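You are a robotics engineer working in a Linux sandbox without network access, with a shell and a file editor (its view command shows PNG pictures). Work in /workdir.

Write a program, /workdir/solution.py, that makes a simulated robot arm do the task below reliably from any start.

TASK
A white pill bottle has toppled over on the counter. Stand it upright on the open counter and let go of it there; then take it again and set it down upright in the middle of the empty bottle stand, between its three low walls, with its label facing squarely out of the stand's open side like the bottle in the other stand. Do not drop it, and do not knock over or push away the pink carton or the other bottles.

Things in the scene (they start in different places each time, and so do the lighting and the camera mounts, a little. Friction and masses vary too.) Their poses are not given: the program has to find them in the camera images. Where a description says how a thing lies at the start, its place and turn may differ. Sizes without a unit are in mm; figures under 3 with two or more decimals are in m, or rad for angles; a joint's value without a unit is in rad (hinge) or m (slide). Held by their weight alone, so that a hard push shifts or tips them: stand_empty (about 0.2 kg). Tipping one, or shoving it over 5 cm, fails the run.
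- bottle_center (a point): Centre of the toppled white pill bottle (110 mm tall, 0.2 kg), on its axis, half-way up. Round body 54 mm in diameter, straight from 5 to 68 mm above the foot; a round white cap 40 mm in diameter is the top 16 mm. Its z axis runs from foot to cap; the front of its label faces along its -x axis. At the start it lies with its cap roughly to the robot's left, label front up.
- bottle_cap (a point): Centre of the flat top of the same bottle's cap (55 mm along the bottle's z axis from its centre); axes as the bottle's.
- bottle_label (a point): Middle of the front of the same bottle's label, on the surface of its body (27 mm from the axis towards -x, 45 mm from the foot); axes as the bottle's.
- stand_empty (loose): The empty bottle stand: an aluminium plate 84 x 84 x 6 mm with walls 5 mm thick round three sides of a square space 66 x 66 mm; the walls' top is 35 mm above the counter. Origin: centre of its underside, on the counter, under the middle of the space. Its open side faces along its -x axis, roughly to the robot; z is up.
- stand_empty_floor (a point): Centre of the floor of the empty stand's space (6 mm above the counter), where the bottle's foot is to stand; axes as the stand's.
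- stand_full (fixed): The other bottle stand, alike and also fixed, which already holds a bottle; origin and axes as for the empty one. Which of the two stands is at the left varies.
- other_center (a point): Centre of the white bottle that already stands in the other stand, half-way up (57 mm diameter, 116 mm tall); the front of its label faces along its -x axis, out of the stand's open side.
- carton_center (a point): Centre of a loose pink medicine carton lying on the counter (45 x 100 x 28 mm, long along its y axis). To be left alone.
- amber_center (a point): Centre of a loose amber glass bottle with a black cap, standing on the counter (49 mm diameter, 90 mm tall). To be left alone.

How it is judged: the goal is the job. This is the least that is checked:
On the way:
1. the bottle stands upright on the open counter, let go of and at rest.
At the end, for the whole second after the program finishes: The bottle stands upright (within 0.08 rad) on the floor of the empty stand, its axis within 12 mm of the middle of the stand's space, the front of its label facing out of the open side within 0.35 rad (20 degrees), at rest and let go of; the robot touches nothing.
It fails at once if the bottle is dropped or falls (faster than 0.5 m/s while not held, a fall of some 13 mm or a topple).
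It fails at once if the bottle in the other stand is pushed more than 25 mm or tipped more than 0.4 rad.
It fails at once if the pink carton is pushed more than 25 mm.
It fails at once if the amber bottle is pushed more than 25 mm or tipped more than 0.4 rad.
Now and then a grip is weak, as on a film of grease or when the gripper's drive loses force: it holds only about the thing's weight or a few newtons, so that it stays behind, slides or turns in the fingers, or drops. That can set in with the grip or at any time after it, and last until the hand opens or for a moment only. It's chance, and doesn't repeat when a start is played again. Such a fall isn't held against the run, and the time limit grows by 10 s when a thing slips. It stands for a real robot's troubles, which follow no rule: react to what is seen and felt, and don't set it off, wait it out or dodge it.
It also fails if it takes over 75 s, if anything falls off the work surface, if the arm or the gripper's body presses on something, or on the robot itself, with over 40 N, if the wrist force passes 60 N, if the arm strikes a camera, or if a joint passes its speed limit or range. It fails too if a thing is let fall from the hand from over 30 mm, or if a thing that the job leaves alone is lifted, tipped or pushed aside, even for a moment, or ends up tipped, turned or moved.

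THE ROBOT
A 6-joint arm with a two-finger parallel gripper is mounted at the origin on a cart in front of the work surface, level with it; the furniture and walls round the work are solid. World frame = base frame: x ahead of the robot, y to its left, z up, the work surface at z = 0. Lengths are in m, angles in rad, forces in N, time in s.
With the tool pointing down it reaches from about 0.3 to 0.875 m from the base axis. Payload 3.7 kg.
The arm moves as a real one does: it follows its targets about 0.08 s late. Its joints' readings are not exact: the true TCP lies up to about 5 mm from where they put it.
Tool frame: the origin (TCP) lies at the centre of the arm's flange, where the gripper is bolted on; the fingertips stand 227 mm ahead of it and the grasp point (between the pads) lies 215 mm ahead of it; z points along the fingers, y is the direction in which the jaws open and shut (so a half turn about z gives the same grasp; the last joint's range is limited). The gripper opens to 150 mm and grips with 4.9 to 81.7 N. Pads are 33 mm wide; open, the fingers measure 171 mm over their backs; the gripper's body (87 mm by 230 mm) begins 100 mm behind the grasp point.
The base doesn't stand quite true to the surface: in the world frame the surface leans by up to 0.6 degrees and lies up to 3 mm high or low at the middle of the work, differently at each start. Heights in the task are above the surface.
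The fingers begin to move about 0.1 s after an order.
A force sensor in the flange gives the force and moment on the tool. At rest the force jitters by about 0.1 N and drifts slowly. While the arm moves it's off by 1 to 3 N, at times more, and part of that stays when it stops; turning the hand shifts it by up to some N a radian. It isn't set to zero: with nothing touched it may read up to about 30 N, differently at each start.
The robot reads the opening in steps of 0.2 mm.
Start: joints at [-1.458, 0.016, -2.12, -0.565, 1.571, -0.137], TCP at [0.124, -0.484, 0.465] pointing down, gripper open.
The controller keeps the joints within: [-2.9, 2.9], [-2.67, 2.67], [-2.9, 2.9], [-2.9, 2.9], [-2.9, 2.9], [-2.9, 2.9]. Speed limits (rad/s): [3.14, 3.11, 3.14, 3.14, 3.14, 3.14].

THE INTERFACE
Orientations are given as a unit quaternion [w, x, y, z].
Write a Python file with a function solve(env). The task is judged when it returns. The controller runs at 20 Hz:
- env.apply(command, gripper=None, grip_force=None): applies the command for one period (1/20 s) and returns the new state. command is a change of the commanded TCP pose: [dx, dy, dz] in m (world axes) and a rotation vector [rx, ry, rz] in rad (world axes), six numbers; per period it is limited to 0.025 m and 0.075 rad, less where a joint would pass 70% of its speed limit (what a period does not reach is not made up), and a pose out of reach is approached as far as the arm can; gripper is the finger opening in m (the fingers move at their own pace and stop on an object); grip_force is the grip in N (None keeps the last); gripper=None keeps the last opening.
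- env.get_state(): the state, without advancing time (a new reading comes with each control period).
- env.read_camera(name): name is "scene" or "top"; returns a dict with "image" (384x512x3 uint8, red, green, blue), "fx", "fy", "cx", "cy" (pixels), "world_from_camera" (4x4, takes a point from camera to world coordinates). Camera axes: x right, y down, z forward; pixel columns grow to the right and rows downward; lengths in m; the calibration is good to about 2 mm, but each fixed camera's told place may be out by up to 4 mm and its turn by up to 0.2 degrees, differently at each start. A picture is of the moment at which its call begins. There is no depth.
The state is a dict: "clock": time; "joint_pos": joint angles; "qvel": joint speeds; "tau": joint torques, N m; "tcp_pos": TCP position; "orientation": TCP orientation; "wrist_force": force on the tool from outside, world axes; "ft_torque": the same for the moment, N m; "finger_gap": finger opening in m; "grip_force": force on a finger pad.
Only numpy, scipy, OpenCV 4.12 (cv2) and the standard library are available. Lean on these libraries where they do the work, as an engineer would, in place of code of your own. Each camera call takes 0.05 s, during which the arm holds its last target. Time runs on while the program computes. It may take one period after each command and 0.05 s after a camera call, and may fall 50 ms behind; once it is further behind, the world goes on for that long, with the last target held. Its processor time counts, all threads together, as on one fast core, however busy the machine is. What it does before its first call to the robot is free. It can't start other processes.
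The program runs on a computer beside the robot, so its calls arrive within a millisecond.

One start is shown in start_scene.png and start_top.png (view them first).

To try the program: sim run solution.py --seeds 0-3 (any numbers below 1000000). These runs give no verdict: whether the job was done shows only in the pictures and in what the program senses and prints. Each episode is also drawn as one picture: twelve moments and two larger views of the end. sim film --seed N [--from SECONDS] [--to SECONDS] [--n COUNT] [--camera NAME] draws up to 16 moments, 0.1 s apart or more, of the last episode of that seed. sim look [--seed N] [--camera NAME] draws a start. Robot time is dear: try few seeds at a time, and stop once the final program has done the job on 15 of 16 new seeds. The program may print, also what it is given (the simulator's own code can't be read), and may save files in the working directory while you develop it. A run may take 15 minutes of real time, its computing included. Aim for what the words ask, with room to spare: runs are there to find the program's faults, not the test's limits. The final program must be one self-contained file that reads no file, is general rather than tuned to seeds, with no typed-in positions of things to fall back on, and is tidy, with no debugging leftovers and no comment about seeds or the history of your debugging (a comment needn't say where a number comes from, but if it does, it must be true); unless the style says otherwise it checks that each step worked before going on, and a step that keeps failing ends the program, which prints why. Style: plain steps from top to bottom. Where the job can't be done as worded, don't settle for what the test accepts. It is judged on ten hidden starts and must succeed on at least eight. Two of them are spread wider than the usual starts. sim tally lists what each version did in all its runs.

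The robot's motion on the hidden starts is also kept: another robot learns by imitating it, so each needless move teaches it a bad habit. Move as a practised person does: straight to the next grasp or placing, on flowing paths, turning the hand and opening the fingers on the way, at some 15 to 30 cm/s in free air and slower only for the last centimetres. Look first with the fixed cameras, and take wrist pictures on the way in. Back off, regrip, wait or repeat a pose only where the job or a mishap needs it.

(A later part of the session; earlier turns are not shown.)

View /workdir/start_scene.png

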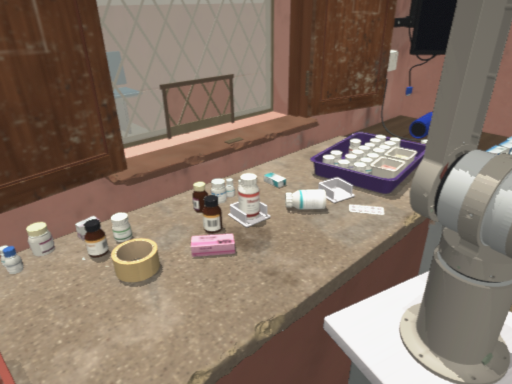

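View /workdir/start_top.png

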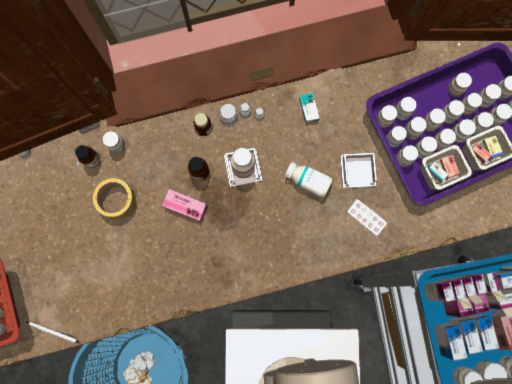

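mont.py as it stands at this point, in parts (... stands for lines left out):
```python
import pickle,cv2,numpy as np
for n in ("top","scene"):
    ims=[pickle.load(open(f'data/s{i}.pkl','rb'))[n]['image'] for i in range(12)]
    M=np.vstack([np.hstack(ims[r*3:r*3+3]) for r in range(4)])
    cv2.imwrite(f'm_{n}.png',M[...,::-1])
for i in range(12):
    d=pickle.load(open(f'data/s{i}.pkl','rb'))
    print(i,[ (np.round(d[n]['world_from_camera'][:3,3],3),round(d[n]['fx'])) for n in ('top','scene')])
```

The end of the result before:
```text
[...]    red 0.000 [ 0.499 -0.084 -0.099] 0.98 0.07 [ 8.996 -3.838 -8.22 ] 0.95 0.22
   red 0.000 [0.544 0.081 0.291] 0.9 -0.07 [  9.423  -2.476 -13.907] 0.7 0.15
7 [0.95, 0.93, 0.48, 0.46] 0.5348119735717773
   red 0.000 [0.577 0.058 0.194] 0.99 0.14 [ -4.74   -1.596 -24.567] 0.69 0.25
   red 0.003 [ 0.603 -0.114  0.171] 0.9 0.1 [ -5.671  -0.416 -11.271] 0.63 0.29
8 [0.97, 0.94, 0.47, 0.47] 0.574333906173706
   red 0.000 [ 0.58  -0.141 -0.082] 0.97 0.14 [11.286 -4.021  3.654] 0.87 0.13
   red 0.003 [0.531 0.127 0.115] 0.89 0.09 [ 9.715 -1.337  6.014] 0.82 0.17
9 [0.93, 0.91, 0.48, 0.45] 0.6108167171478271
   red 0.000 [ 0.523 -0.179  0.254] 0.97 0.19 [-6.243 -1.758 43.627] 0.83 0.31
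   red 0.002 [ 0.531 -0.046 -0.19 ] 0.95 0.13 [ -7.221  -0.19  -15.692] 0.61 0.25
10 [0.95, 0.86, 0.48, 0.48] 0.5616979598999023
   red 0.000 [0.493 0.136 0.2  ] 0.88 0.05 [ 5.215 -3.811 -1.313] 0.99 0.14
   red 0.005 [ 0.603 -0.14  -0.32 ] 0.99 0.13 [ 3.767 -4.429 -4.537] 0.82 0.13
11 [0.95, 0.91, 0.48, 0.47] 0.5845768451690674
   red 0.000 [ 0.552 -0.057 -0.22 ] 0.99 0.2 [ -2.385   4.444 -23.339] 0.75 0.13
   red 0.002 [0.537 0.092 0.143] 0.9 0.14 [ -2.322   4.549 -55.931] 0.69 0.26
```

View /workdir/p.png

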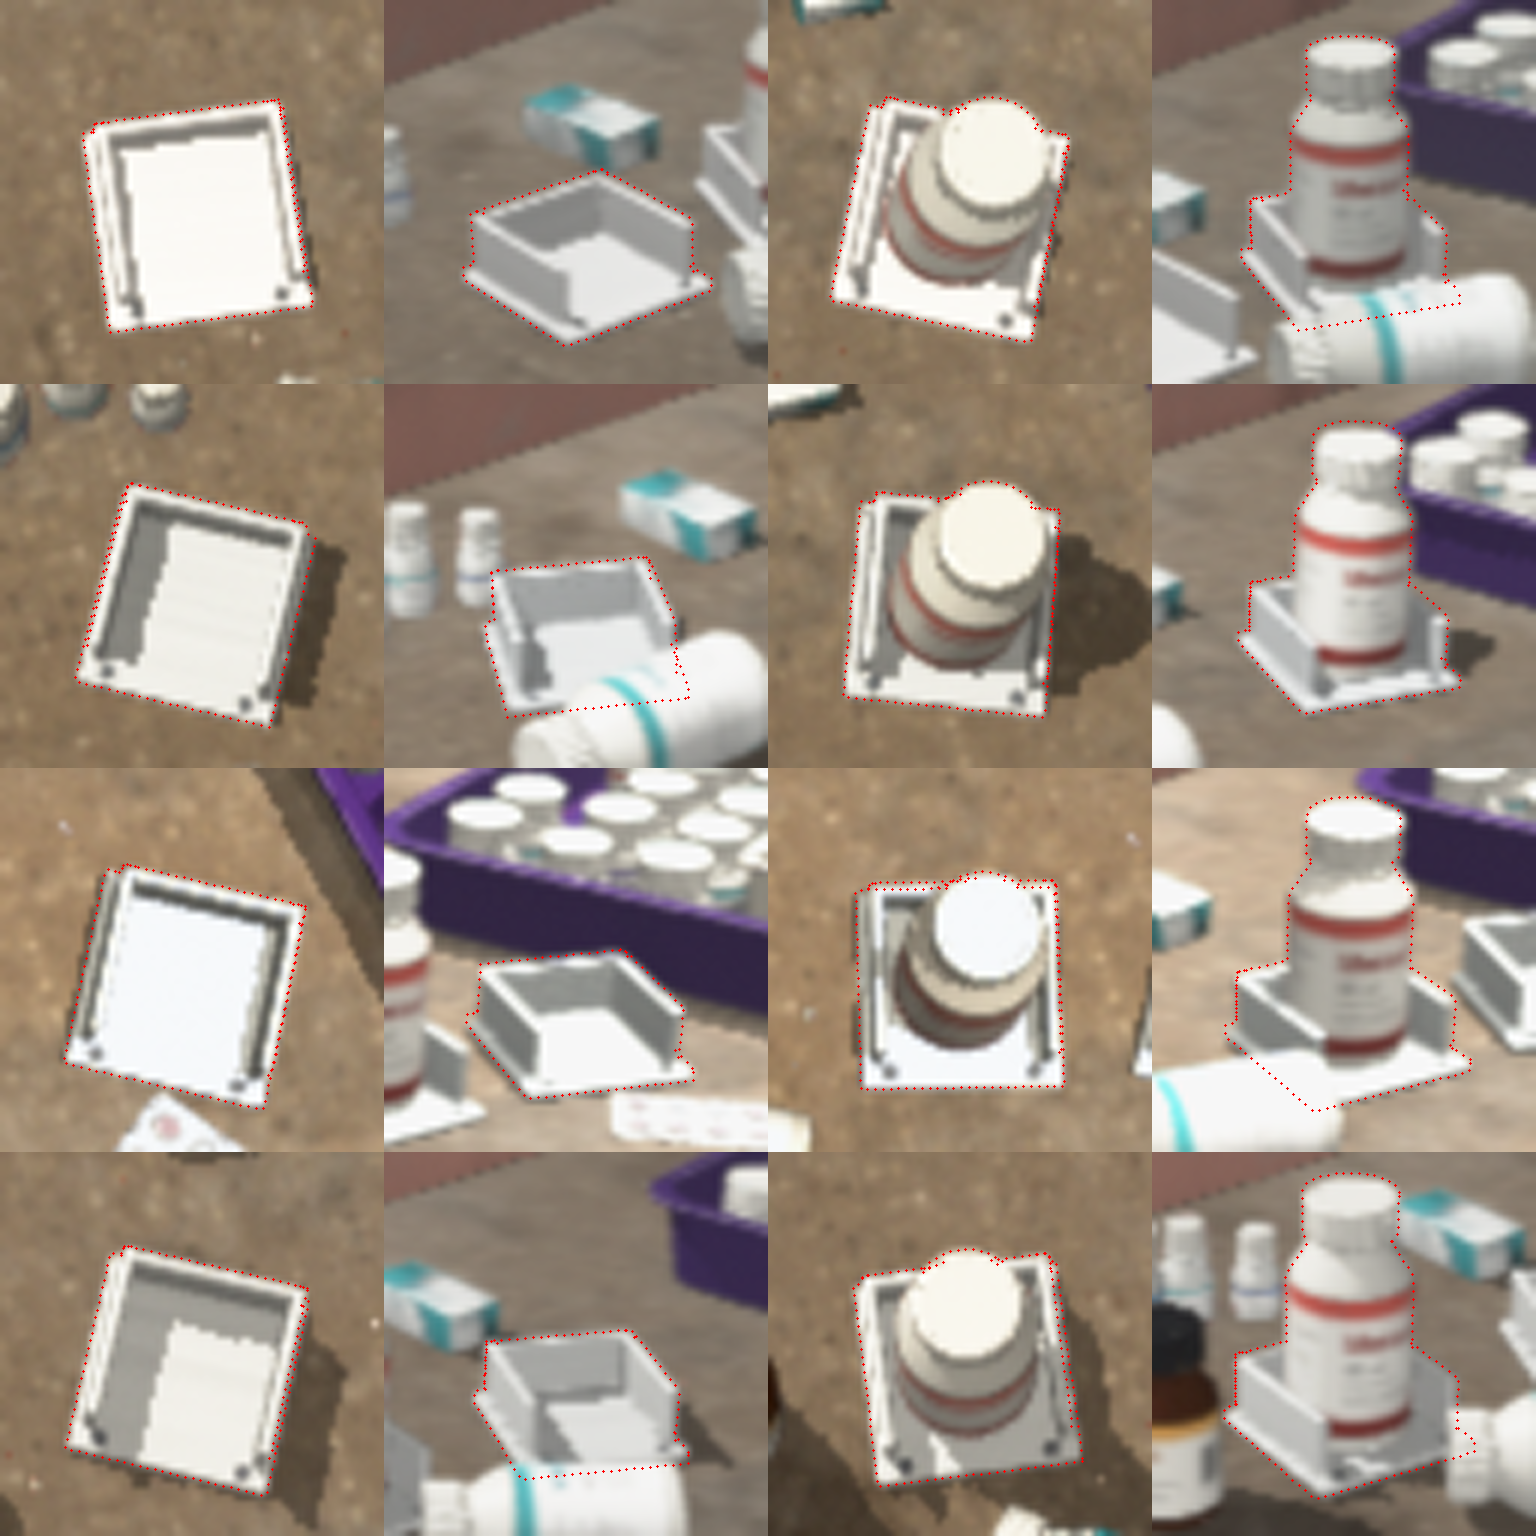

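```bash
cd /workdir; cat > solution.py <<'E'
"""Stand a toppled pill bottle up on the counter, then set it in the empty stand, label out.

Places are in the top camera's version of the world frame. The arm's offset from that frame is
learnt from the bottle itself, which the jaws centre each time they close on it.
A hand pose is (x, y, z, yaw, tilt): the grasp point, a turn about the vertical, and a lean about
the jaws' axis towards the heading `yaw`. The jaws' axis is always level.
"""
from typing import NamedTuple

import cv2
import numpy as np
from scipy import ndimage
from scipy.optimize import least_squares
from scipy.spatial.transform import Rotation

# ---------------------------------------------------------------- sizes and settings

UP = np.array([0.0, 0.0, 1.0])
LEVEL = np.eye(3)[:2]
RISE = np.array([0.0, 0.0, 1.0, 0.0, 0.0])

RADIUS, CENTRE, CAP_WIDTH = 0.027, 0.055, 0.040
BAND_HEIGHT, TEXT_HEIGHT = 0.0685, 0.053     # the label's teal band and lettering, from the foot
TEXT_SPAN = np.radians([-30, 75])            # the lettering, anticlockwise from the label's front
FLOOR, WALL_TOP = 0.006, 0.035

TOOL = 0.215
SHOULDER, SIDESTEP, UPPER_ARM, FOREARM, WRIST, FLANGE = 0.2746, 0.0682, 0.4156, 0.3268, 0.2126, 0.0499
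JOINT_RANGE = np.array([2.8, 2.5, 2.72, 2.0, 2.78, 2.8])

PERIOD = 0.05
FAST, NEAR, SLOW, CREEP = 0.28, 0.14, 0.06, 0.02    # m/s
TURN_RATE = 1.25                                    # rad/s
GRIP = 35.0
TOUCH, BUMP = 4.0, 12.0                             # N
CAP_GRASP, CAP_OPENING = 0.104, 0.08
MARGIN = 0.02
TRIES = 6


class Mishap(Exception):
    """A step did not work; the job can go on after a fresh look."""


class GiveUp(Exception):
    """The job cannot go on."""


# ---------------------------------------------------------------- geometry

def unit(v):
    return v / np.linalg.norm(v, axis=-1, keepdims=True)


def wrap(angle):
    return (angle + np.pi) % (2 * np.pi) - np.pi


def heading(v):
    return np.arctan2(v[1], v[0])


def towards(yaw):
    return np.stack([np.cos(yaw), np.sin(yaw), 0 * yaw], -1)


def spin(axis, angle):
    return Rotation.from_rotvec(np.multiply.outer(angle, axis))


def lattice(*axes):
    return np.stack(np.meshgrid(*axes, indexing="ij"), -1).reshape(-1, len(axes)).astype(float)


def block(x, y, z):
    """Points of a box, from coordinates in mm."""
    return lattice(x, y, z) / 1000


def lathe(*profile):
    """Points of a round solid, from (height, radius) pairs in mm."""
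    ring = towards(np.linspace(0, 2 * np.pi, 32, endpoint=False))
    return np.vstack([ring * r + UP * z for z, r in profile]) / 1000


# Each thing is a list of convex parts.
BOTTLE = [lathe((0, 23), (5, 27), (35, 27), (68, 27), (77, 25), (88, 17)), lathe((94, 20), (110, 20))]
STAND = [block((-42, 42), (-42, 42), (0, 6)), block((33, 38), (-38, 38), (6, 35)),
         block((-33, 38), (33, 38), (6, 35)), block((-33, 38), (-38, -33), (6, 35))]
FULL_STAND = STAND + [lathe((6, 28.5), (80, 28.5), (95, 21)), lathe((103, 21), (122, 21))]


class Pose(NamedTuple):
    rot: Rotation
    pos: np.ndarray

    def of(self, points):
        return self.rot.apply(points) + self.pos

    def then(self, local):
        return Pose(self.rot * local.rot, self.of(local.pos))

    def inverse(self):
        return Pose(self.rot.inv(), -self.rot.inv().apply(self.pos))

    def moved(self, shift=0.0, turn=(0, 0, 0)):
        """Shifted, and turned by a rotation vector about the point at the bottle's half height."""
        rot = Rotation.from_rotvec(turn) * self.rot
        return Pose(rot, self.centre + shift - rot.apply(CENTRE * UP))

    @property
    def axis(self):
        return self.rot.apply(UP)

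    @property
    def centre(self):
        return self.of(CENTRE * UP)

    @property
    def facing(self):
        """Heading of the label's front, or of a stand's open side."""
        return heading(self.rot.apply([-1, 0, 0]))

    @property
    def upright(self):
        return self.axis[2] > 0.7


def lying(centre, yaw):
    rot = Rotation.from_euler("ZY", [yaw, np.pi / 2])
    return Pose(rot, np.r_[centre[:2], RADIUS] - rot.apply(CENTRE * UP))


def tool_rotation(hand):
    return Rotation.from_euler("ZY", hand[..., 3:] + [0, np.pi])


def tool_pose(hand):
    return Pose(tool_rotation(hand), hand[:3])


def jaw_axis(hand):
    return towards(hand[3] + np.pi / 2)


# ---------------------------------------------------------------- seeing

class View:
    """One picture and its camera."""

    def __init__(self, shot, shift=0.0):
        self.shot = shot
        self.rgb = shot["image"].astype(np.float32)
        self.focal = np.array([shot["fx"], shot["fy"]])
        self.centre = np.array([shot["cx"], shot["cy"]])
        self.axes = shot["world_from_camera"][:3, :3]
        self.eye = shot["world_from_camera"][:3, 3] + shift
        r, g, b = cv2.split(self.rgb)
        self.pale = b - 0.5 * r
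        self.teal = (np.minimum(g, b) - r) / (g + 20)

    def project(self, points):
        p = (points - self.eye) @ self.axes
        return p[..., :2] / p[..., 2:] * self.focal + self.centre

    def at_height(self, pixels, z):
        rays = np.c_[(pixels - self.centre) / self.focal, np.ones(len(pixels))] @ self.axes.T
        return self.eye + rays * (z - self.eye[2]) / rays[:, 2:]

    def across(self, point):
        """The level direction square to the line of sight."""
        return unit(np.cross(UP, point - self.eye))


def sample(image, pixels):
    return ndimage.map_coordinates(image, [pixels[..., 1], pixels[..., 0]], order=1, mode="nearest")


def outline(view, parts, pose):
    """Model points along a thing's outline in a picture, and the outward normals there."""
    hulls, points, normals = [], [], []
    for part in parts:
        pixels = view.project(pose.of(part)).astype(np.float32)
        corners = cv2.convexHull(pixels, returnPoints=False).ravel()
        corners = np.r_[corners, corners[0]]
        sides = np.diff(pixels[corners], axis=0)
        along = np.r_[0, np.cumsum(np.linalg.norm(sides, axis=1))]
        steps = np.arange(0.5, along[-1], 1.3)
        points.append(np.stack([np.interp(steps, along, c) for c in part[corners].T], 1))
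        normals.append(unit(sides[np.searchsorted(along, steps) - 1]) @ [[0, -1], [1, 0]])
        hulls.append(pixels[corners])
    points, normals = np.vstack(points), np.vstack(normals)
    beyond = (view.project(pose.of(points)) + 1.5 * normals).tolist()
    outer = [all(cv2.pointPolygonTest(hull, p, False) < 0 for hull in hulls) for p in beyond]
    return points[outer], normals[outer]


def find_edges(view, parts, pose, reach):
    """Where, within `reach` pixels of each outline point, the picture falls from pale to darker."""
    points, normals = outline(view, parts, pose)
    pixels = view.project(pose.of(points))
    steps = np.arange(-reach - 1, reach + 1.01, 0.25)
    profiles = sample(view.pale, pixels[:, None] + steps[:, None] * normals[:, None])
    fall = -4 * ndimage.gaussian_filter1d(profiles, 2, axis=1, order=1)
    peak = 4 + fall[:, 4:-4].argmax(1)
    before, at, after = (fall[np.arange(len(peak)), peak + k] for k in (-1, 0, 1))
    found = (at > 5) & (at >= before) & (at >= after)
    offset = steps[peak] + 0.125 * (before - after) / np.minimum(before - 2 * at + after, -1e-6)
    return points[found], normals[found], (pixels + offset[:, None] * normals)[found], len(points)


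def fit(views, parts, guess, slides=LEVEL, turns=(), reaches=(4, 2.5, 1.5)):
    """Slide and turn a thing along the given axes until its outline lies on the pictures' edges.

    Returns the pose and the share of the outline that matched.
    """
    slides, turns = np.reshape(slides, (-1, 3)), np.reshape(turns, (-1, 3))

    def pose_at(x):    # one unit moves the outline by about a millimetre
        return guess.moved(x[:len(slides)] @ slides / 1000, x[len(slides):] @ turns / 40)

    def misfit(x):
        pose = pose_at(x)
        gaps = [((view.project(pose.of(points)) - pixels) * normals).sum(1)
                for view, (points, normals, pixels, _) in zip(views, edges)]
        return np.concatenate(gaps + [0.03 * x])

    x = np.zeros(len(slides) + len(turns))
    for reach in reaches:
        edges = [find_edges(view, parts, pose_at(x), reach) for view in views]
        x = least_squares(misfit, x, loss="soft_l1", f_scale=0.15 * reach, x_scale=10, max_nfev=5).x
    return pose_at(x), (abs(misfit(x)[:-len(x)]) < 0.8).sum() / sum(e[3] for e in edges)


def round_the_label(view, image, bottle, heights, angles):
    """An image's values round the bottle's body, and how squarely each angle faces the camera."""
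    normals = -towards(angles)
    points = bottle.of((RADIUS * normals + np.multiply.outer(heights, UP)[:, None]).reshape(-1, 3))
    values = sample(image, view.project(points)).reshape(len(heights), -1)
    return values, bottle.rot.apply(normals) @ unit(view.eye - bottle.centre)


def shows_band(views, bottle):
    """Whether the teal band is where this pose of the bottle puts it, on a pale body."""
    for view in views:
        teal, facing = round_the_label(view, view.teal, bottle, [BAND_HEIGHT, 0.04], np.arange(0, 6.28, 0.1))
        if (facing > 0.5).any() and np.mean((teal[0] - teal[1])[facing > 0.5] > 0.12) > 0.35:
            return True
    return False


def read_label(views, bottle):
    """The bottle turned about its axis to match the lettering, and whether any was seen."""
    angles = np.radians(np.arange(0, 360, 2))
    ink, weight = np.zeros((2, len(angles)))
    for view in views:
        heights = [BAND_HEIGHT, TEXT_HEIGHT - 0.002, TEXT_HEIGHT, TEXT_HEIGHT + 0.002, 0.03, 0.035]
        teal, facing = round_the_label(view, view.teal, bottle, heights, angles)
        paper = teal[4:].mean(0)
        clear = (facing > 0.45) * facing ** 2 * (teal[0] - paper > 0.12)
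        ink += clear * np.clip((teal[1:4].mean(0) - paper) / 0.04, 0, 1)
        weight += clear
    lettered = (angles - angles[:, None] - TEXT_SPAN[0]) % (2 * np.pi) < np.ptp(TEXT_SPAN)
    match = lettered @ (2 * ink - weight)
    seen = match.max() > 3
    if seen:
        turn = angles[match.argmax()]
    elif match[0] > -5:
        turn = 0.0
    else:    # the lettering should show but does not: take it to be on the unseen side
        turn = angles[ndimage.gaussian_filter1d(match, 15, mode="wrap").argmax()]
    return bottle.moved(turn=turn * bottle.axis), seen


def teal_patches(view):
    labels, count = ndimage.label(view.teal > 0.15)
    pixels = ndimage.value_indices(labels, ignore_value=0).values()
    return [np.c_[cols, rows] for rows, cols in pixels if 10 < len(rows) < 160]


def find_bottle(top, side, stand):
    """The bottle lying or standing anywhere within reach, found by its teal band, or None."""
    guesses = []
    for patch in teal_patches(top):
        band = top.at_height(patch, 1.8 * RADIUS)
        yaw = heading(np.linalg.eigh(np.cov(band[:, :2].T))[1][:, 0])
        for cap in (yaw, yaw + np.pi):
            guesses.append(lying(band.mean(0) - (BAND_HEIGHT - CENTRE) * towards(cap), cap))
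    for patch in teal_patches(side):
        band = side.at_height(patch, BAND_HEIGHT).mean(0)
        foot = (band + 0.8 * RADIUS * unit((band - side.eye) * [1, 1, 0])) * [1, 1, 0]
        guesses.append(Pose(Rotation.identity(), foot + FLOOR * UP * (distance(foot, stand.pos) < 0.035)))
    best, best_share = None, 0.45
    for guess in guesses:
        if 0.25 < guess.pos[0] and np.hypot(*guess.pos[:2]) < 0.75:
            views = [top, side] if guess.upright else [top]
            bottle, share = fit(views, BOTTLE, guess, turns=() if guess.upright else UP)
            if share > best_share and shows_band(views, bottle):
                best, best_share = bottle, share
    return None if best is None else read_label([top, side], best)[0]


def distance(a, b):
    return np.linalg.norm((a - b)[..., :2], axis=-1)


# ---------------------------------------------------------------- the counter's map

CELL = 0.002
MAP_CORNER, MAP_SIZE = np.array([0.14, -0.44]), (360, 460)
MAP = (lattice(*map(range, MAP_SIZE), [0]) * CELL + np.r_[MAP_CORNER, 0]).reshape(*MAP_SIZE, 3)
HEIGHTS = np.array([0.012, 0.028, WALL_TOP, 0.055, 0.075, 0.095, 0.122, 0.2])


def plan_view(view, image, z=0.0):
    """An image resampled on the map's cells, at height z."""
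    corners = np.float32([[0, 0], [100, 0], [0, 100], [100, 100]])
    pixels = view.project(MAP[0, 0] + np.c_[corners[:, ::-1] * CELL, np.full(4, z)])
    warp = cv2.getPerspectiveTransform(corners, pixels.astype(np.float32))
    return cv2.warpPerspective(image, warp, MAP_SIZE[::-1], flags=cv2.INTER_LINEAR | cv2.WARP_INVERSE_MAP)


def counter_mask(view):
    """The pixels that have the counter's colour, in light or in shadow."""
    r, g, b = cv2.split(np.log(cv2.GaussianBlur(view.rgb, (0, 0), 0.7) + 4))
    middle = view.project(MAP[100:260:4, 70:-70:4])
    redder, yellower, brighter = (c - np.median(sample(c, middle)) for c in (r - g, g - b, g))
    return np.float32((abs(redder) < 0.09) & (abs(yellower) < 0.13) & (brighter > -1) & (brighter < 0.35))


def find_stands(top):
    """The empty and the full stand: grey squares ringed by counter, one with a red label in it."""
    counter = counter_mask(top)
    r, g, b = cv2.split(top.rgb)
    grey = plan_view(top, (1 - counter) * (np.ptp(top.rgb, axis=2) < 0.25 * g), 0.015)[::2, ::2]
    bare = plan_view(top, counter, 0.015)[::2, ::2]
    cells = MAP[::2, ::2]
    patch = lattice(range(-18, 19), range(-18, 19), [0]) * 2 * CELL
    yaws = np.radians(np.arange(-40, 45, 10))
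    scores = []
    for yaw in yaws:
        size = abs(spin(UP, -yaw).apply(patch)).max(1).reshape(37, 37)
        rim, ring = np.float32((size > 0.028) & (size < 0.042)), np.float32((size > 0.046) & (size < 0.054))
        scores.append(cv2.filter2D(grey, -1, rim / rim.sum()) * cv2.filter2D(bare, -1, ring / ring.sum()))
    score, best_yaw = np.max(scores, 0), yaws[np.argmax(scores, 0)]
    guesses = []
    for _ in range(2):
        peak = np.unravel_index(score.argmax(), score.shape)
        if score[peak] < 0.55:
            raise GiveUp("the two stands were not found")
        guesses.append(Pose(spin(UP, best_yaw[peak]), cells[peak]))
        score[distance(cells, cells[peak]) < 0.08] = 0
    body = lathe(*[(z, 27) for z in range(10, 90, 5)])
    guesses.sort(key=lambda stand: np.percentile(sample(r - 2 * g + b, top.project(stand.of(body))), 95))
    return [fit([top], parts, guess, turns=UP)[0] for parts, guess in zip((STAND, FULL_STAND), guesses)]


def cells_of(points):
    return np.clip(np.rint((points[..., :2] - MAP_CORNER) / CELL).astype(int), 0, np.array(MAP_SIZE) - 1)


def distance_to(mask):
    return cv2.distanceTransform(np.uint8(~mask), cv2.DIST_L2, 5) * CELL


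class Counter:
    """What stands on the counter: the two stands, and an upper bound on the height of all else."""

    def __init__(self, top, side, stand, full_stand, bottle):
        self.full_stand = full_stand
        top_mask = np.uint8(counter_mask(top) == 0)
        for parts, pose in ((STAND, stand), (FULL_STAND, full_stand), (BOTTLE, bottle)):
            for part in parts:
                hull = cv2.convexHull(np.int32(np.rint(top.project(pose.of(part)))))
                cv2.fillConvexPoly(top_mask, hull, 0)
                cv2.polylines(top_mask, [hull], True, 0, 5)
        _, labels, stats, _ = cv2.connectedComponentsWithStats(top_mask)
        area = np.float32(stats[labels, cv2.CC_STAT_AREA] * top_mask)
        r, g, b = cv2.split(top.rgb)
        pink = cv2.dilate(np.uint8((r > 1.25 * g) & (b > 1.05 * g) & (r > b + 20)), np.ones((11, 11)))
        tallest = np.float32(np.select([area < 20, area > 3000, pink > 0], [0, HEIGHTS[-1], 0.028], 0.095))
        side_mask = cv2.morphologyEx(1 - counter_mask(side), cv2.MORPH_CLOSE, np.ones((7, 7)))

        self.bare = plan_view(top, np.float32(area < 20)) > 0.5
        _, labels, stats, _ = cv2.connectedComponentsWithStats(np.uint8(self.bare))
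        self.bare = labels == 1 + stats[1:, cv2.CC_STAT_AREA].argmax()
        beyond_front_edge = np.cumsum(self.bare, axis=0) > 0

        # A cell's column is solid up to the height at which either camera sees counter through it.
        self.clutter = np.zeros(MAP_SIZE, np.float32)
        solid = beyond_front_edge
        for below, height in zip(np.r_[0.002, HEIGHTS], HEIGHTS):
            solid = solid & (plan_view(top, tallest, below) > below + 0.001)
            solid = solid & (cv2.dilate(plan_view(side, side_mask, below), np.ones((5, 5))) > 0.3)
            self.clutter[solid] = height
        self.set_stand(stand)

    def set_stand(self, stand):
        self.stand = stand
        height = self.clutter.copy()
        for parts, pose in ((STAND, stand), (FULL_STAND, self.full_stand)):
            for part in parts:
                footprint = np.zeros(MAP_SIZE, np.uint8)
                cv2.fillConvexPoly(footprint, cv2.convexHull(np.int32(cells_of(pose.of(part))[:, ::-1])), 1)
                height = np.maximum(height, footprint * part[:, 2].max())
        self.gaps = np.stack([distance_to(height > below + 0.001) for below in np.r_[0, HEIGHTS[:-1]]], -1)
        self.room = distance_to((height > 0) | ~self.bare)

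    def clearance(self, points):
        """Distance from each point to the nearest thing on the counter."""
        cells = cells_of(points)
        above = np.maximum(points[..., 2:] - HEIGHTS, 0)
        return np.sqrt((self.gaps[cells[..., 0], cells[..., 1]] ** 2 + above ** 2).min(-1))


class Cameras:
    """Both cameras, the scene one shifted to agree with the top one at the nearest landmark."""

    def __init__(self, env):
        self.env = env
        self.landmarks = []

    def top(self):
        return View(self.env.read_camera("top"))

    def side(self, near):
        return self.aligned(self.env.read_camera("scene"), near)

    def aligned(self, shot, near):
        _, shift = min(self.landmarks, key=lambda mark: distance(mark[0], near), default=(None, 0.0))
        return View(shot, shift)

    def add_landmark(self, side, parts, pose):
        """Note by how much the scene camera misplaces a thing that the top camera has placed."""
        seen, share = fit([side], parts, pose)
        if share > 0.5:
            told = side.shot["world_from_camera"][:3, 3]
            self.landmarks.append((pose.pos, side.eye - told + pose.pos - seen.pos))


# ---------------------------------------------------------------- planning

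def joints(hands):
    """Joint angles for hand poses, and the centres of the two wrist joints."""
    tool = tool_rotation(hands).as_matrix()
    wrist = hands[:, :3] - (TOOL + FLANGE) * tool[..., 2]
    q1 = heading(wrist.T) - np.arcsin(SIDESTEP / np.maximum(np.hypot(*wrist.T[:2]), SIDESTEP))
    out, left = towards(q1), towards(q1 + np.pi / 2)
    q5 = np.arccos(np.clip(-np.vecdot(tool[..., 2], left), -0.9999, 0.9999))
    forward = unit(tool[..., 2] + np.cos(q5)[:, None] * left)
    link = np.cross(forward, left)
    knuckle = wrist - WRIST * link
    reach, height = np.vecdot(knuckle, out), knuckle[:, 2] - SHOULDER
    bend = (reach ** 2 + height ** 2 - UPPER_ARM ** 2 - FOREARM ** 2) / (2 * UPPER_ARM * FOREARM)
    q3 = -np.arccos(np.clip(bend, -1, 1))
    q2 = np.arctan2(reach, height) + np.arctan2(FOREARM * np.sin(q3), UPPER_ARM + FOREARM * np.cos(q3))
    q4 = np.arctan2(-forward[:, 2], np.vecdot(forward, out)) - q2 + q3
    q6 = np.arctan2(-np.vecdot(tool[..., 0], np.cross(link, tool[..., 2])), np.vecdot(tool[..., 0], link))
    unwound = q1 + np.pi - hands[:, 3]
    return np.c_[q1, q2, q3, q4, q5, unwound + wrap(q6 - unwound)], wrist, knuckle


def reachable(hands):
    """Within the joints' ranges, off the singular poses, and clear of the arm's own base."""
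    q, _, knuckle = joints(hands)
    from_base = np.linalg.norm(knuckle - np.minimum(knuckle[:, 2:], SHOULDER) * UP, axis=1)
    return (abs(q) < JOINT_RANGE).all(1) & (q[:, 2] < -0.4) & (q[:, 4] > 0.36) & (from_base > 0.175)


GRIPPER_BODY = np.vstack([block(np.linspace(-44, 44, 4), np.linspace(-115, 115, 11), [-100]),
                          block((-44, 44), np.linspace(-115, 115, 9), (-135, -175, -215)),
                          block([-62], (-15, 15), (-92, -135))])


def fingers(opening):
    half = 500 * opening
    return block((-16.5, 0, 16.5), (-half - 10.5, -half, half, half + 10.5), (12, -8, -30, -60))


def placed(hands, points):
    return points @ tool_rotation(hands).as_matrix().transpose(0, 2, 1) + hands[:, None, :3]


def clearances(counter, hands, opening):
    """For each hand pose, the room round the fingers and the room round the gripper and wrist."""
    q, wrist, knuckle = joints(hands)
    links = np.stack([wrist, (wrist + knuckle) / 2, knuckle, knuckle - 0.1 * towards(q[:, 0] + np.pi / 2)], 1)
    body, links = (np.minimum(counter.clearance(p), p[..., 2]).min(1) for p in (placed(hands, GRIPPER_BODY), links))
    return counter.clearance(placed(hands, fingers(opening))).min(1), np.minimum(body, links - 0.06)


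def crowding(counter, hands, opening):
    """A cost that grows as the hand nears things, infinite where it cannot be."""
    cost = np.full(len(hands), np.inf)
    can = reachable(hands)
    if can.any():
        finger, body = clearances(counter, hands[can], opening)
        cost[can] = np.where((finger > 0.001) & (body > 0.008),
                             np.maximum(1 - finger / 0.014, 0) ** 2 * 3 + np.maximum(1 - body / 0.03, 0) ** 2 * 4,
                             np.inf)
    return cost


def route(counter, start, goal, lift, drop, opening, load=None):
    """The lowest clear way: up by `lift` or more, across, and down by `drop` or more. None if there is none."""
    for extra in np.arange(0, 0.16, 0.015):
        first = start + RISE * (lift + extra) * (lift > 0)
        last = goal + RISE * max(drop + extra * (lift == 0), (first[2] - goal[2]) * (lift > 0))
        hands = np.linspace(first, last, 25)
        room = np.minimum(*clearances(counter, hands, opening)).min()
        if load is not None:
            carried = placed(hands, load.of(np.vstack(BOTTLE)[::2]))
            room = min(room, counter.clearance(carried).min(), carried[..., 2].min())
        if room > MARGIN - 0.002 and reachable(hands).all():
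            return [(first, NEAR), (last, FAST)]
    return None


def side_grasps(counter, bottle, hand, tilts):
    """Grasps across the lying bottle's body, leaning towards its cap, best first."""
    tilt, along, half_turns = lattice(np.radians(tilts), (0.05, 0.042, 0.057), (-1, 0, 1, 2)).T
    points = bottle.pos + along[:, None] * bottle.axis + 0.003 * UP
    hands = np.c_[points, heading(bottle.axis) + np.pi * half_turns, tilt * (-1) ** half_turns]
    effort = abs(tilt - tilt[0]) + 20 * abs(along - 0.05) + 0.2 * abs(hands[:, 3] - hand[3])
    options = []
    for opening, tightness in ((0.084, 0), (0.076, 0.25), (0.07, 0.8), (0.064, 2)):
        options += [(cost, k, opening) for k, cost in enumerate(effort + tightness + crowding(counter, hands, opening))]
    return [(hands[k], opening) for cost, k, opening in sorted(options) if cost < np.inf]


def set_downs(counter, hand, bottle, opening, upright):
    """Hand poses that put the held bottle on open counter, upright or with its cap to the left, best first."""
    jaw, ahead = jaw_axis(hand), towards(hand[3])
    lean = np.arctan2(bottle.axis @ ahead, bottle.axis[2])
    swing = -lean if upright else np.copysign(np.pi / 2, lean) - lean
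    offset = spin(jaw, swing).apply(hand[:3] - bottle.centre) + UP * (CENTRE if upright else RADIUS)

    spots = MAP[::6, ::6][counter.room[::6, ::6] > (0.07 if upright else 0.085)]
    travel = 4 * distance(spots, hand[:3]) + 2 * distance(spots, counter.stand.pos) \
        + 10 * np.maximum(0.42 - np.hypot(*spots.T[:2]), 0)
    spot, turn = lattice(np.argsort(travel)[:120:3], np.radians(np.arange(-180, 181, 15))).T
    spot = spot.astype(int)
    hands = np.c_[spots[spot] + spin(UP, turn).apply(offset), hand[3] + turn, np.full(len(turn), hand[4] + swing)]
    if upright:    # the hand best leans to the right of the bottle, out of both cameras' way
        awry = wrap(hands[:, 3] + np.pi * (hands[:, 4] < 0) + np.pi / 2)
    else:
        awry = wrap(hands[:, 3] + np.pi * (lean < 0) - np.pi / 2)
    cost = travel[spot] + 0.15 * abs(turn) + 0.5 * awry ** 2 + crowding(counter, hands, opening)
    return hands[np.argsort(cost)[:min(5, np.isfinite(cost).sum())]]


def plan_carry(counter, hand, bottle, opening, upright):
    """The set-down pose for a held bottle and the way to just above it, or None."""
    load = tool_pose(hand).inverse().then(bottle)
    for goal in set_downs(counter, hand, bottle, opening, upright):
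        way = route(counter, hand, goal, 0.045, 0.025, 2 * RADIUS, load)
        if way:
            return goal, way
    return None


def plan_pick(counter, hand, bottle):
    """How to take the lying bottle so as to stand it up or, failing that, to lay it more handily."""
    for upright, tilts in ((True, (45, 40, 50, 35, 30, 25, 55, 60)), (False, (0, 15, -15, 30, -30))):
        for grasp, opening in side_grasps(counter, bottle, hand, tilts)[:12]:
            way_in = route(counter, hand, grasp, 0, 0.07, opening)
            carry = way_in and plan_carry(counter, grasp, bottle, opening, upright)
            if carry:
                return grasp, opening, way_in, carry
    raise GiveUp("the fingers cannot get at the bottle where it lies")


# ---------------------------------------------------------------- moving

class Arm:
    def __init__(self, env):
        self.env = env
        self.state = env.get_state()
        self.target = Pose(Rotation.from_quat(self.state["orientation"], scalar_first=True), self.state["tcp_pos"])
        q = self.state["joint_pos"]
        self.own_hand = np.r_[self.target.of(TOOL * UP), q[0] + np.pi - q[5], 0]
        self.offset = np.zeros(5)    # the hand as the top camera would see it, less as the arm has it
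        self.held_width = None
        self.forces = [self.state["wrist_force"]] * 10

    @property
    def hand(self):
        return self.own_hand + self.offset

    def step(self, hand, opening=None):
        """Aim at a hand pose for one period, watching the grip."""
        self.own_hand = hand - self.offset
        rot = tool_rotation(hand)
        target = Pose(rot, self.own_hand[:3] - rot.apply(TOOL * UP))
        command = np.r_[target.pos - self.target.pos, (rot * self.target.rot.inv()).as_rotvec()]
        self.state, self.target = self.env.apply(command, gripper=opening, grip_force=GRIP), target
        self.forces = self.forces[1:] + [self.state["wrist_force"]]
        if self.held_width and self.state["finger_gap"] < self.held_width - 0.004:
            raise Mishap("the bottle slipped in the fingers")

    def pause(self, periods):
        for _ in range(periods):
            self.step(self.hand)

    def move(self, legs, opening=None, limit=BUMP):
        """Flow through (hand pose, speed) legs. A push over `limit` stops the hand: returns whether one did."""
        for hand in self.timed(legs):
            self.step(hand, opening)
            push = self.forces[-1] - np.median(self.forces[:6], axis=0)
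            if (push[2] if limit < BUMP else np.linalg.norm(push)) > limit:
                self.yield_to(push)
                return True
        return False

    def travel(self, legs, opening=None):
        if self.move(legs, opening):
            raise Mishap("the hand bumped into something")

    def yield_to(self, push):
        """Aim at where the hand is, rather than on into what stopped it."""
        rot = Rotation.from_quat(self.state["orientation"], scalar_first=True)
        here = self.state["tcp_pos"] + rot.apply(TOOL * UP) + self.offset[:3]
        self.step(np.r_[here + 0.0003 * unit(push), self.hand[3:]])

    def timed(self, legs):
        """One hand pose per period along the legs, with the corners, start and stop rounded off."""
        knots, times = [self.hand], [0.0]
        for goal, speed in legs:
            hands = np.linspace(knots[-1], goal, 12)
            q, wrist, _ = joints(hands)
            change = goal - knots[-1]
            times.append(times[-1] + max(
                np.linalg.norm(change[:3]) / speed, np.linalg.norm(change[3:]) / TURN_RATE, 1e-6,
                11 * np.linalg.norm(np.diff(wrist, axis=0), axis=1).max() / 0.42,
                11 * abs(np.diff(q, axis=0)).max() / 1.8))
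            knots.append(goal)
        window = np.hanning(10)[1:-1]
        ticks = np.arange(2 - len(window), np.ceil(times[-1] / PERIOD) + len(window)) * PERIOD
        return np.stack([np.convolve(np.interp(ticks, times, c), window / window.sum(), "valid")
                         for c in np.transpose(knots)], 1)

    def grip(self, width):
        """Close the fingers and check that they hold something of this width."""
        for k in range(30):
            gap = self.state["finger_gap"]
            self.step(self.hand, 0.0)
            if k > 3 and gap - self.state["finger_gap"] < 0.0003:
                break
        if abs(self.state["finger_gap"] - width) > 0.004:
            raise Mishap("the fingers did not close on the bottle")
        self.held_width = self.state["finger_gap"]

    def release(self, opening):
        self.held_width = None
        for _ in range(30):
            self.step(self.hand, opening)
            if self.state["finger_gap"] > opening - 0.004:
                return
        raise GiveUp("the fingers do not open")

    def lower(self, goal, doubt):
        """Come down on a surface expected at `goal`, give or take `doubt`; returns how far short it stopped."""
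        above = goal + RISE * min(doubt, self.hand[2] - goal[2])
        self.move([(above, SLOW), (goal - RISE * (doubt + 0.004), CREEP)], limit=TOUCH)
        return self.hand[2] - goal[2]

    def learn_offset(self, bottle):
        """The jaws have centred the bottle, so it shows where the hand is along their axis."""
        jaw = jaw_axis(self.hand)
        self.offset[:3] += jaw * ((bottle.centre - self.hand[:3]) @ jaw)


# ---------------------------------------------------------------- the steps

def survey(arm, cameras):
    """Find the stands and the bottle and map the counter, while the arm is out of the way."""
    top, side = cameras.top(), View(cameras.env.read_camera("scene"))
    stand, full_stand = find_stands(top)
    bottle = find_bottle(top, side, stand)
    if bottle is None:
        raise GiveUp("the bottle was not found")
    for parts, pose in ((BOTTLE, bottle), (STAND, stand)):
        cameras.add_landmark(side, parts, pose)
    side, told = cameras.aligned(side.shot, bottle.pos), side.eye

    # Until the hand has been seen: the cameras are equally good across the scene camera's line
    # of sight, and the top one is the better along it.
    shift, across = side.eye - told, side.across(bottle.pos)
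    arm.offset[:3] = 0.2 * shift + 0.3 * across * (shift @ across)
    return Counter(top, side, stand, full_stand, bottle), bottle


def see_in_hand(views, hand, expected, slides):
    """The held bottle's pose: near the expected one, or else turned and slid down in the fingers."""
    jaw = jaw_axis(hand)
    bottle, share = fit(views, BOTTLE, expected, slides, jaw)
    if share > 0.4 and shows_band(views, bottle):
        return bottle
    best, best_share = None, 0.3
    for turn, sag in lattice(np.radians(np.arange(-90, 91, 18)), (0, 0.01, 0.02)):
        bottle, share = fit(views, BOTTLE, expected.moved(-sag * UP, turn * jaw), slides, jaw, (4, 1.5))
        if share > best_share and shows_band(views, bottle):
            best, best_share = bottle, share
    if best is None:
        raise Mishap("the bottle cannot be seen in the hand")
    return best


def stand_up(arm, cameras, counter, bottle):
    """Take the lying bottle, turn it upright, set it on open counter and let go."""
    grasp, opening, way_in, (goal, way) = plan_pick(counter, arm.hand, bottle)
    arm.travel(way_in + [(grasp + 0.02 * RISE, NEAR), (grasp, SLOW)], opening)
    arm.grip(2 * RADIUS)
    load = tool_pose(arm.hand).inverse().then(bottle)

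    for _ in range(3):
        arm.travel(way + [(goal + 0.025 * RISE, NEAR)])
        expected = tool_pose(arm.hand).then(load)
        views = [cameras.side(expected.pos), cameras.top()]
        bottle = see_in_hand(views, arm.hand, expected, np.eye(3))
        if bottle.axis @ expected.axis > np.cos(0.12):
            break
        print("The bottle has turned in the fingers; levelling it.")
        load = tool_pose(arm.hand).inverse().then(bottle)
        carry = plan_carry(counter, arm.hand, bottle, opening, True) or plan_carry(counter, arm.hand, bottle, opening, False)
        if carry is None:
            raise Mishap("the bottle cannot be levelled")
        goal, way = carry
    else:
        raise Mishap("the bottle keeps turning in the fingers")

    arm.lower(arm.hand - RISE * bottle.of(np.vstack(BOTTLE))[:, 2].min(), 0.006)
    arm.release(opening)
    if not bottle.upright:
        raise Mishap("the bottle had to be laid down again")

    side, top = cameras.side(bottle.pos), cameras.top()
    bottle, share = fit([top, side], BOTTLE, Pose(spin(UP, bottle.facing + np.pi), bottle.centre * [1, 1, 0]))
    if share < 0.4 or not shows_band([side], bottle):
        raise Mishap("the bottle is not standing where it was put")
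    bottle = fit([top], BOTTLE, bottle, reaches=[1.5])[0]
    cameras.add_landmark(side, BOTTLE, bottle)
    arm.learn_offset(bottle)
    return bottle


def take_by_cap(arm, cameras, counter, bottle):
    """Take the standing bottle from above, with the jaws across the line along which they last shut."""
    turn = wrap(counter.stand.facing - bottle.facing)
    yaws = arm.hand[3] + np.radians(np.arange(-270, 271, 15))
    grasps = np.c_[np.tile(bottle.pos + CAP_GRASP * UP, (len(yaws), 1)), yaws, 0 * yaws]
    goals = np.c_[np.tile(counter.stand.pos + (FLOOR + CAP_GRASP) * UP, (len(yaws), 1)), yaws + turn, 0 * yaws]
    cost = 3 * abs(np.cos(yaws - arm.hand[3])) + 0.1 * abs(yaws - arm.hand[3]) + 0.2 * abs(joints(goals)[0][:, 5]) \
        + crowding(counter, grasps, CAP_OPENING) + crowding(counter, goals, CAP_OPENING)
    grasp = grasps[cost.argmin()]

    if distance(arm.hand, grasp) < 0.02:    # the open fingers are still astride the bottle
        between = np.linspace(arm.hand, grasp, 12)
        way = [] if np.isfinite(crowding(counter, between, CAP_OPENING)).all() else \
            route(counter, arm.hand, grasp, 0.05, 0, CAP_OPENING)
    else:
        way = route(counter, arm.hand, grasp, 0, 0.05, CAP_OPENING)
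    if way is None or cost.min() == np.inf:
        raise GiveUp("the hand cannot get at the standing bottle")
    arm.travel(way + [(grasp, NEAR)], CAP_OPENING)
    arm.grip(CAP_WIDTH)

    side = cameras.side(bottle.pos)
    bottle, share = fit([side], BOTTLE, bottle, jaw_axis(arm.hand))
    if share > 0.4:
        arm.learn_offset(bottle)
    return bottle


def put_in_stand(arm, cameras, counter, bottle):
    """Carry the held bottle over the stand, square it up there by sight, set it down and let go."""
    stand = counter.stand

    def hand_for(bottle):
        """The hand pose that stands a bottle, held as this one is, in the stand."""
        swing = -np.arcsin(bottle.axis @ towards(arm.hand[3]))
        turn = wrap(stand.facing - bottle.facing)
        offset = (spin(UP, turn) * spin(jaw_axis(arm.hand), swing)).apply(arm.hand[:3] - bottle.pos)
        return np.r_[stand.pos + FLOOR * UP + offset, arm.hand[3:] + [turn, swing]]

    hover = WALL_TOP - FLOOR + MARGIN
    load, goal = tool_pose(arm.hand).inverse().then(bottle), hand_for(bottle)
    way = route(counter, arm.hand, goal, WALL_TOP + MARGIN - bottle.pos[2], hover, CAP_WIDTH, load)
    if way is None:
        raise Mishap("there is no clear way to the stand")
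    arm.travel(way + [(goal + RISE * hover, NEAR)])

    for _ in range(4):
        side = cameras.side(stand.pos)
        bottle = see_in_hand([side], arm.hand, tool_pose(arm.hand).then(load), [side.across(stand.pos), UP])
        if bottle.axis[2] > np.cos(0.05):
            bottle = Pose(spin(UP, bottle.facing + np.pi), bottle.centre - CENTRE * UP)
        bottle, _ = read_label([side], bottle)
        load, goal = tool_pose(arm.hand).inverse().then(bottle), hand_for(bottle)
        if not reachable(goal[None])[0]:    # the wrist is out of turn: the rest needs a fresh grasp
            goal[3] = arm.hand[3]
        if np.linalg.norm(goal[3:] - arm.hand[3:]) > 0.4:
            arm.travel([(goal + RISE * hover, NEAR)])
            continue
        legs = [(goal + RISE * (hover - 0.012), SLOW)]
        if arm.lower(goal, 0.005, legs) < 0.012:
            arm.release(CAP_OPENING)
            return tool_pose(arm.hand).then(load)
        print("The bottle met a wall of the stand; lining it up again.")
        arm.travel([(goal + RISE * hover, SLOW)])
    raise Mishap("the bottle would not go into the stand")


def is_done(counter, bottle):
    return (bottle.upright and distance(bottle.pos, counter.stand.pos) < 0.009
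            and abs(wrap(bottle.facing - counter.stand.facing)) < 0.2)


def check_placed(arm, cameras, counter, bottle):
    """Lift the hand clear and see how the bottle stands."""
    arm.travel([(arm.hand + 0.06 * RISE, NEAR)])
    side = cameras.side(counter.stand.pos)
    bottle, share = fit([side], BOTTLE, Pose(spin(UP, bottle.facing + np.pi), counter.stand.pos + FLOOR * UP))
    if share < 0.3 or not shows_band([side], bottle):
        raise Mishap("the bottle is not standing in the stand")
    return read_label([side], bottle)[0]


def look_again(arm, cameras, counter):
    """After a mishap: put down what is still held, draw aside, and find the bottle once it is at rest."""
    arm.held_width = None
    arm.pause(3)
    if arm.state["finger_gap"] > 0.02 and arm.state["grip_force"] > 1:
        lowest = placed(arm.hand[None], fingers(0))[..., 2].min()
        arm.move([(arm.hand - RISE * (lowest - 0.012), 2 * CREEP)], limit=TOUCH)
    arm.release(CAP_OPENING)
    clear = arm.hand + RISE * max(0.16 - arm.hand[2], 0.02)
    aside = np.r_[0.45 * towards(-0.8)[:2], 0.2, np.clip(arm.hand[3], 1, 4), 0]
    arm.move([(clear, NEAR), (aside, FAST)])

    last = None
    for _ in range(12):
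        top, side = cameras.top(), cameras.side(counter.stand.pos)
        bottle = find_bottle(top, side, counter.stand)
        if bottle is not None and last is not None and distance(bottle.centre, last.centre) < 0.0015:
            stand, share = fit([top], STAND, counter.stand, turns=UP, reaches=(8, 5, 3, 1.5))
            if share > 0.5:
                counter.set_stand(stand)
            return bottle
        last = bottle
        arm.pause(3)
    raise GiveUp("the bottle was not found standing or lying at rest")


def do_job(env):
    arm, cameras = Arm(env), Cameras(env)
    counter, bottle = survey(arm, cameras)
    for _ in range(TRIES):
        try:
            if not bottle.upright:
                bottle = stand_up(arm, cameras, counter, bottle)
            bottle = take_by_cap(arm, cameras, counter, bottle)
            bottle = put_in_stand(arm, cameras, counter, bottle)
            bottle = check_placed(arm, cameras, counter, bottle)
        except Mishap as mishap:
            print(f"Looking again: {mishap}.")
            bottle = look_again(arm, cameras, counter)
        if is_done(counter, bottle):
            return
    raise GiveUp(f"the bottle is not properly in the stand after {TRIES} tries")


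def solve(env):
    try:
        do_job(env)
        print("The bottle stands in the stand, label out.")
    except GiveUp as reason:
        print(f"Stopped: {reason}.")
E
python3 - <<'E'
s=open('/workdir/solution.py').read()
s=s.replace("def lower(self, goal, doubt):","def lower(self, goal, doubt, way=()):").replace("self.move([(above, SLOW), (goal","self.move([*way, (above, SLOW), (goal")
open('/workdir/solution.py','w').write(s)
E
cat > t3.py <<'E'
from solution import *
import solution as S, pickle,time,sys,glob
np.set_printoptions(precision=3,suppress=True,linewidth=170)
log,pics=pickle.load(open('data/probe.pkl','rb'))
for h,p in zip([[.45,-.05,.17,np.pi/2,-.7],[.45,-.05,.17,np.pi/2,.7],[.45,.05,.15,np.pi/2+.8,-.8]],[0,0,2]): print(joints(np.array([h]))[0],pics[p][0]['joint_pos'])
class E:
    def __init__(s,d): s.d=d
    def get_state(s): return s.d['state']
    def read_camera(s,n): return s.d[n]
tiles=[]
for i in range(12):
    d=pickle.load(open(f'data/s{i}.pkl','rb')); e=E(d); t=time.process_time()
    arm,cam=Arm(e),Cameras(e); c,b=survey(arm,cam); t1=time.process_time()
    g,o,w,(goal,way)=plan_pick(c,arm.hand,b); t2=time.process_time()
    print(i,'%.2f %.2f'%(t1-t,t2-t1),'stand',c.stand.pos[:2],'roll',b.rot.apply([-1,0,0]),'grasp',g,o,np.ravel(clearances(c,g[None],o)),'in',w[1][0][2].round(3),'goal',goal,np.ravel(clearances(c,goal[None],o)),way[0][0][2].round(3))
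    h=(c.gaps==0)@np.diff(np.r_[0,HEIGHTS])
    im=cv2.applyColorMap(np.uint8(np.clip(h/.13,0,1)*255),cv2.COLORMAP_JET); im[(h==0)]=plan_view(View(d['top']),d['top']['image'])[...,::-1][h==0]
    for hh,col in((g,(0,255,0)),(goal,(255,0,255))):
        for p in cells_of(placed(hh[None],np.vstack([GRIPPER_BODY[:44],fingers(o)]))[0]): cv2.circle(im,(int(p[1]),int(p[0])),1,col,-1)
    tiles.append(im[::-1,::-1])
cv2.imwrite('p.png',np.vstack([np.hstack(tiles[r*4:r*4+4]) for r in range(3)]))
E
OMP_NUM_THREADS=1 OPENBLAS_NUM_THREADS=1 python3 t3.py
```

View /workdir/p.png

```text
[[-0.592  0.156 -2.162 -0.308  2.135  0.849]] [ 0.115  0.222 -2.417 -0.972  0.876  1.721]
[[ 0.115  0.224 -2.417 -0.974  0.876  1.721]] [ 0.115  0.222 -2.417 -0.972  0.876  1.721]
[[-0.255  0.391 -1.771  0.138  1.932  0.376]] [-0.255  0.391 -1.772  0.138  1.932  0.377]
0 1.34 0.05 stand [0.564 0.031] roll [-0. -0.  1.] grasp [ 0.46  -0.054  0.03   1.319  0.785] 0.084 [0.029 0.032] in 0.19 goal [ 0.439 -0.035  0.05   1.319 -0.785] [0.047 0.029] 0.075
1 0.89 0.16 stand [0.583 0.047] roll [0.033 0.011 0.999] grasp [0.451 0.019 0.03  1.887 0.611] 0.084 [0.038 0.05 ] in 0.235 goal [ 0.415  0.037  0.05   1.363 -0.96 ] [0.076 0.028] 0.075
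2 0.83 0.07 stand [0.596 0.065] roll [ 0. -0.  1.] grasp [0.486 0.084 0.03  1.777 0.785] 0.084 [0.021 0.039] in 0.25 goal [ 0.477  0.085  0.05   1.777 -0.785] [0.035 0.05 ] 0.075
3 0.70 0.06 stand [0.589 0.075] roll [-0.104  0.011  0.995] grasp [ 0.462 -0.048  0.03   1.469  0.785] 0.084 [0.046 0.035] in 0.205 goal [ 0.428 -0.035  0.05   1.469 -0.785] [0.077 0.03 ] 0.075
4 0.82 0.06 stand [0.576 0.13 ] roll [-0. -0.  1.] grasp [ 0.446 -0.055  0.03   1.527  0.785] 0.084 [0.041 0.051] in 0.235 goal [ 0.465  0.037  0.05   1.789 -0.785] [0.044 0.031] 0.075
5 0.74 0.06 stand [ 0.507 -0.178] roll [ 0.034 -0.007  0.999] grasp [0.445 0.063 0.03  1.354 0.785] 0.084 [0.05  0.051] in 0.22 goal [ 0.428  0.133  0.05   1.616 -0.785] [0.087 0.027] 0.075
6 0.70 0.16 stand [ 0.499 -0.084] roll [ 0. -0.  1.] grasp [0.418 0.098 0.03  1.889 0.611] 0.084 [0.023 0.044] in 0.25 goal [ 0.416  0.073  0.05   1.627 -0.96 ] [0.037 0.038] 0.075
7 0.70 0.06 stand [0.578 0.058] roll [-0. -0.  1.] grasp [0.447 0.092 0.03  1.384 0.698] 0.084 [0.028 0.028] in 0.205 goal [ 0.451  0.085  0.05   1.384 -0.873] [0.034 0.051] 0.075
8 0.69 0.04 stand [ 0.58  -0.141] roll [0.264 0.161 0.951] grasp [ 0.501 -0.003  0.03   2.119  0.   ] 0.084 [0.046 0.031] in 0.1 goal [ 0.5   -0.013  0.03   1.596  0.   ] [0.068 0.057] 0.075
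9 0.69 0.17 stand [ 0.523 -0.179] roll [-0. -0.  1.] grasp [0.431 0.065 0.03  1.922 0.611] 0.084 [0.064 0.07 ] in 0.25 goal [ 0.391  0.025  0.05   1.398 -0.96 ] [0.059 0.02 ] 0.09
10 0.68 0.04 stand [0.493 0.135] roll [ 0. -0.  1.] grasp [ 0.543 -0.     0.03   1.387  0.436] 0.084 [0.06  0.017] in 0.1 goal [ 0.439  0.013  0.042  1.387 -1.134] [0.074 0.033] 0.075
11 0.70 0.04 stand [ 0.552 -0.057] roll [-0. -0.  1.] grasp [0.435 0.027 0.03  1.15  0.   ] 0.084 [0.025 0.034] in 0.1 goal [ 0.427 -0.013  0.03   1.412  0.   ] [0.036 0.056] 0.075
```

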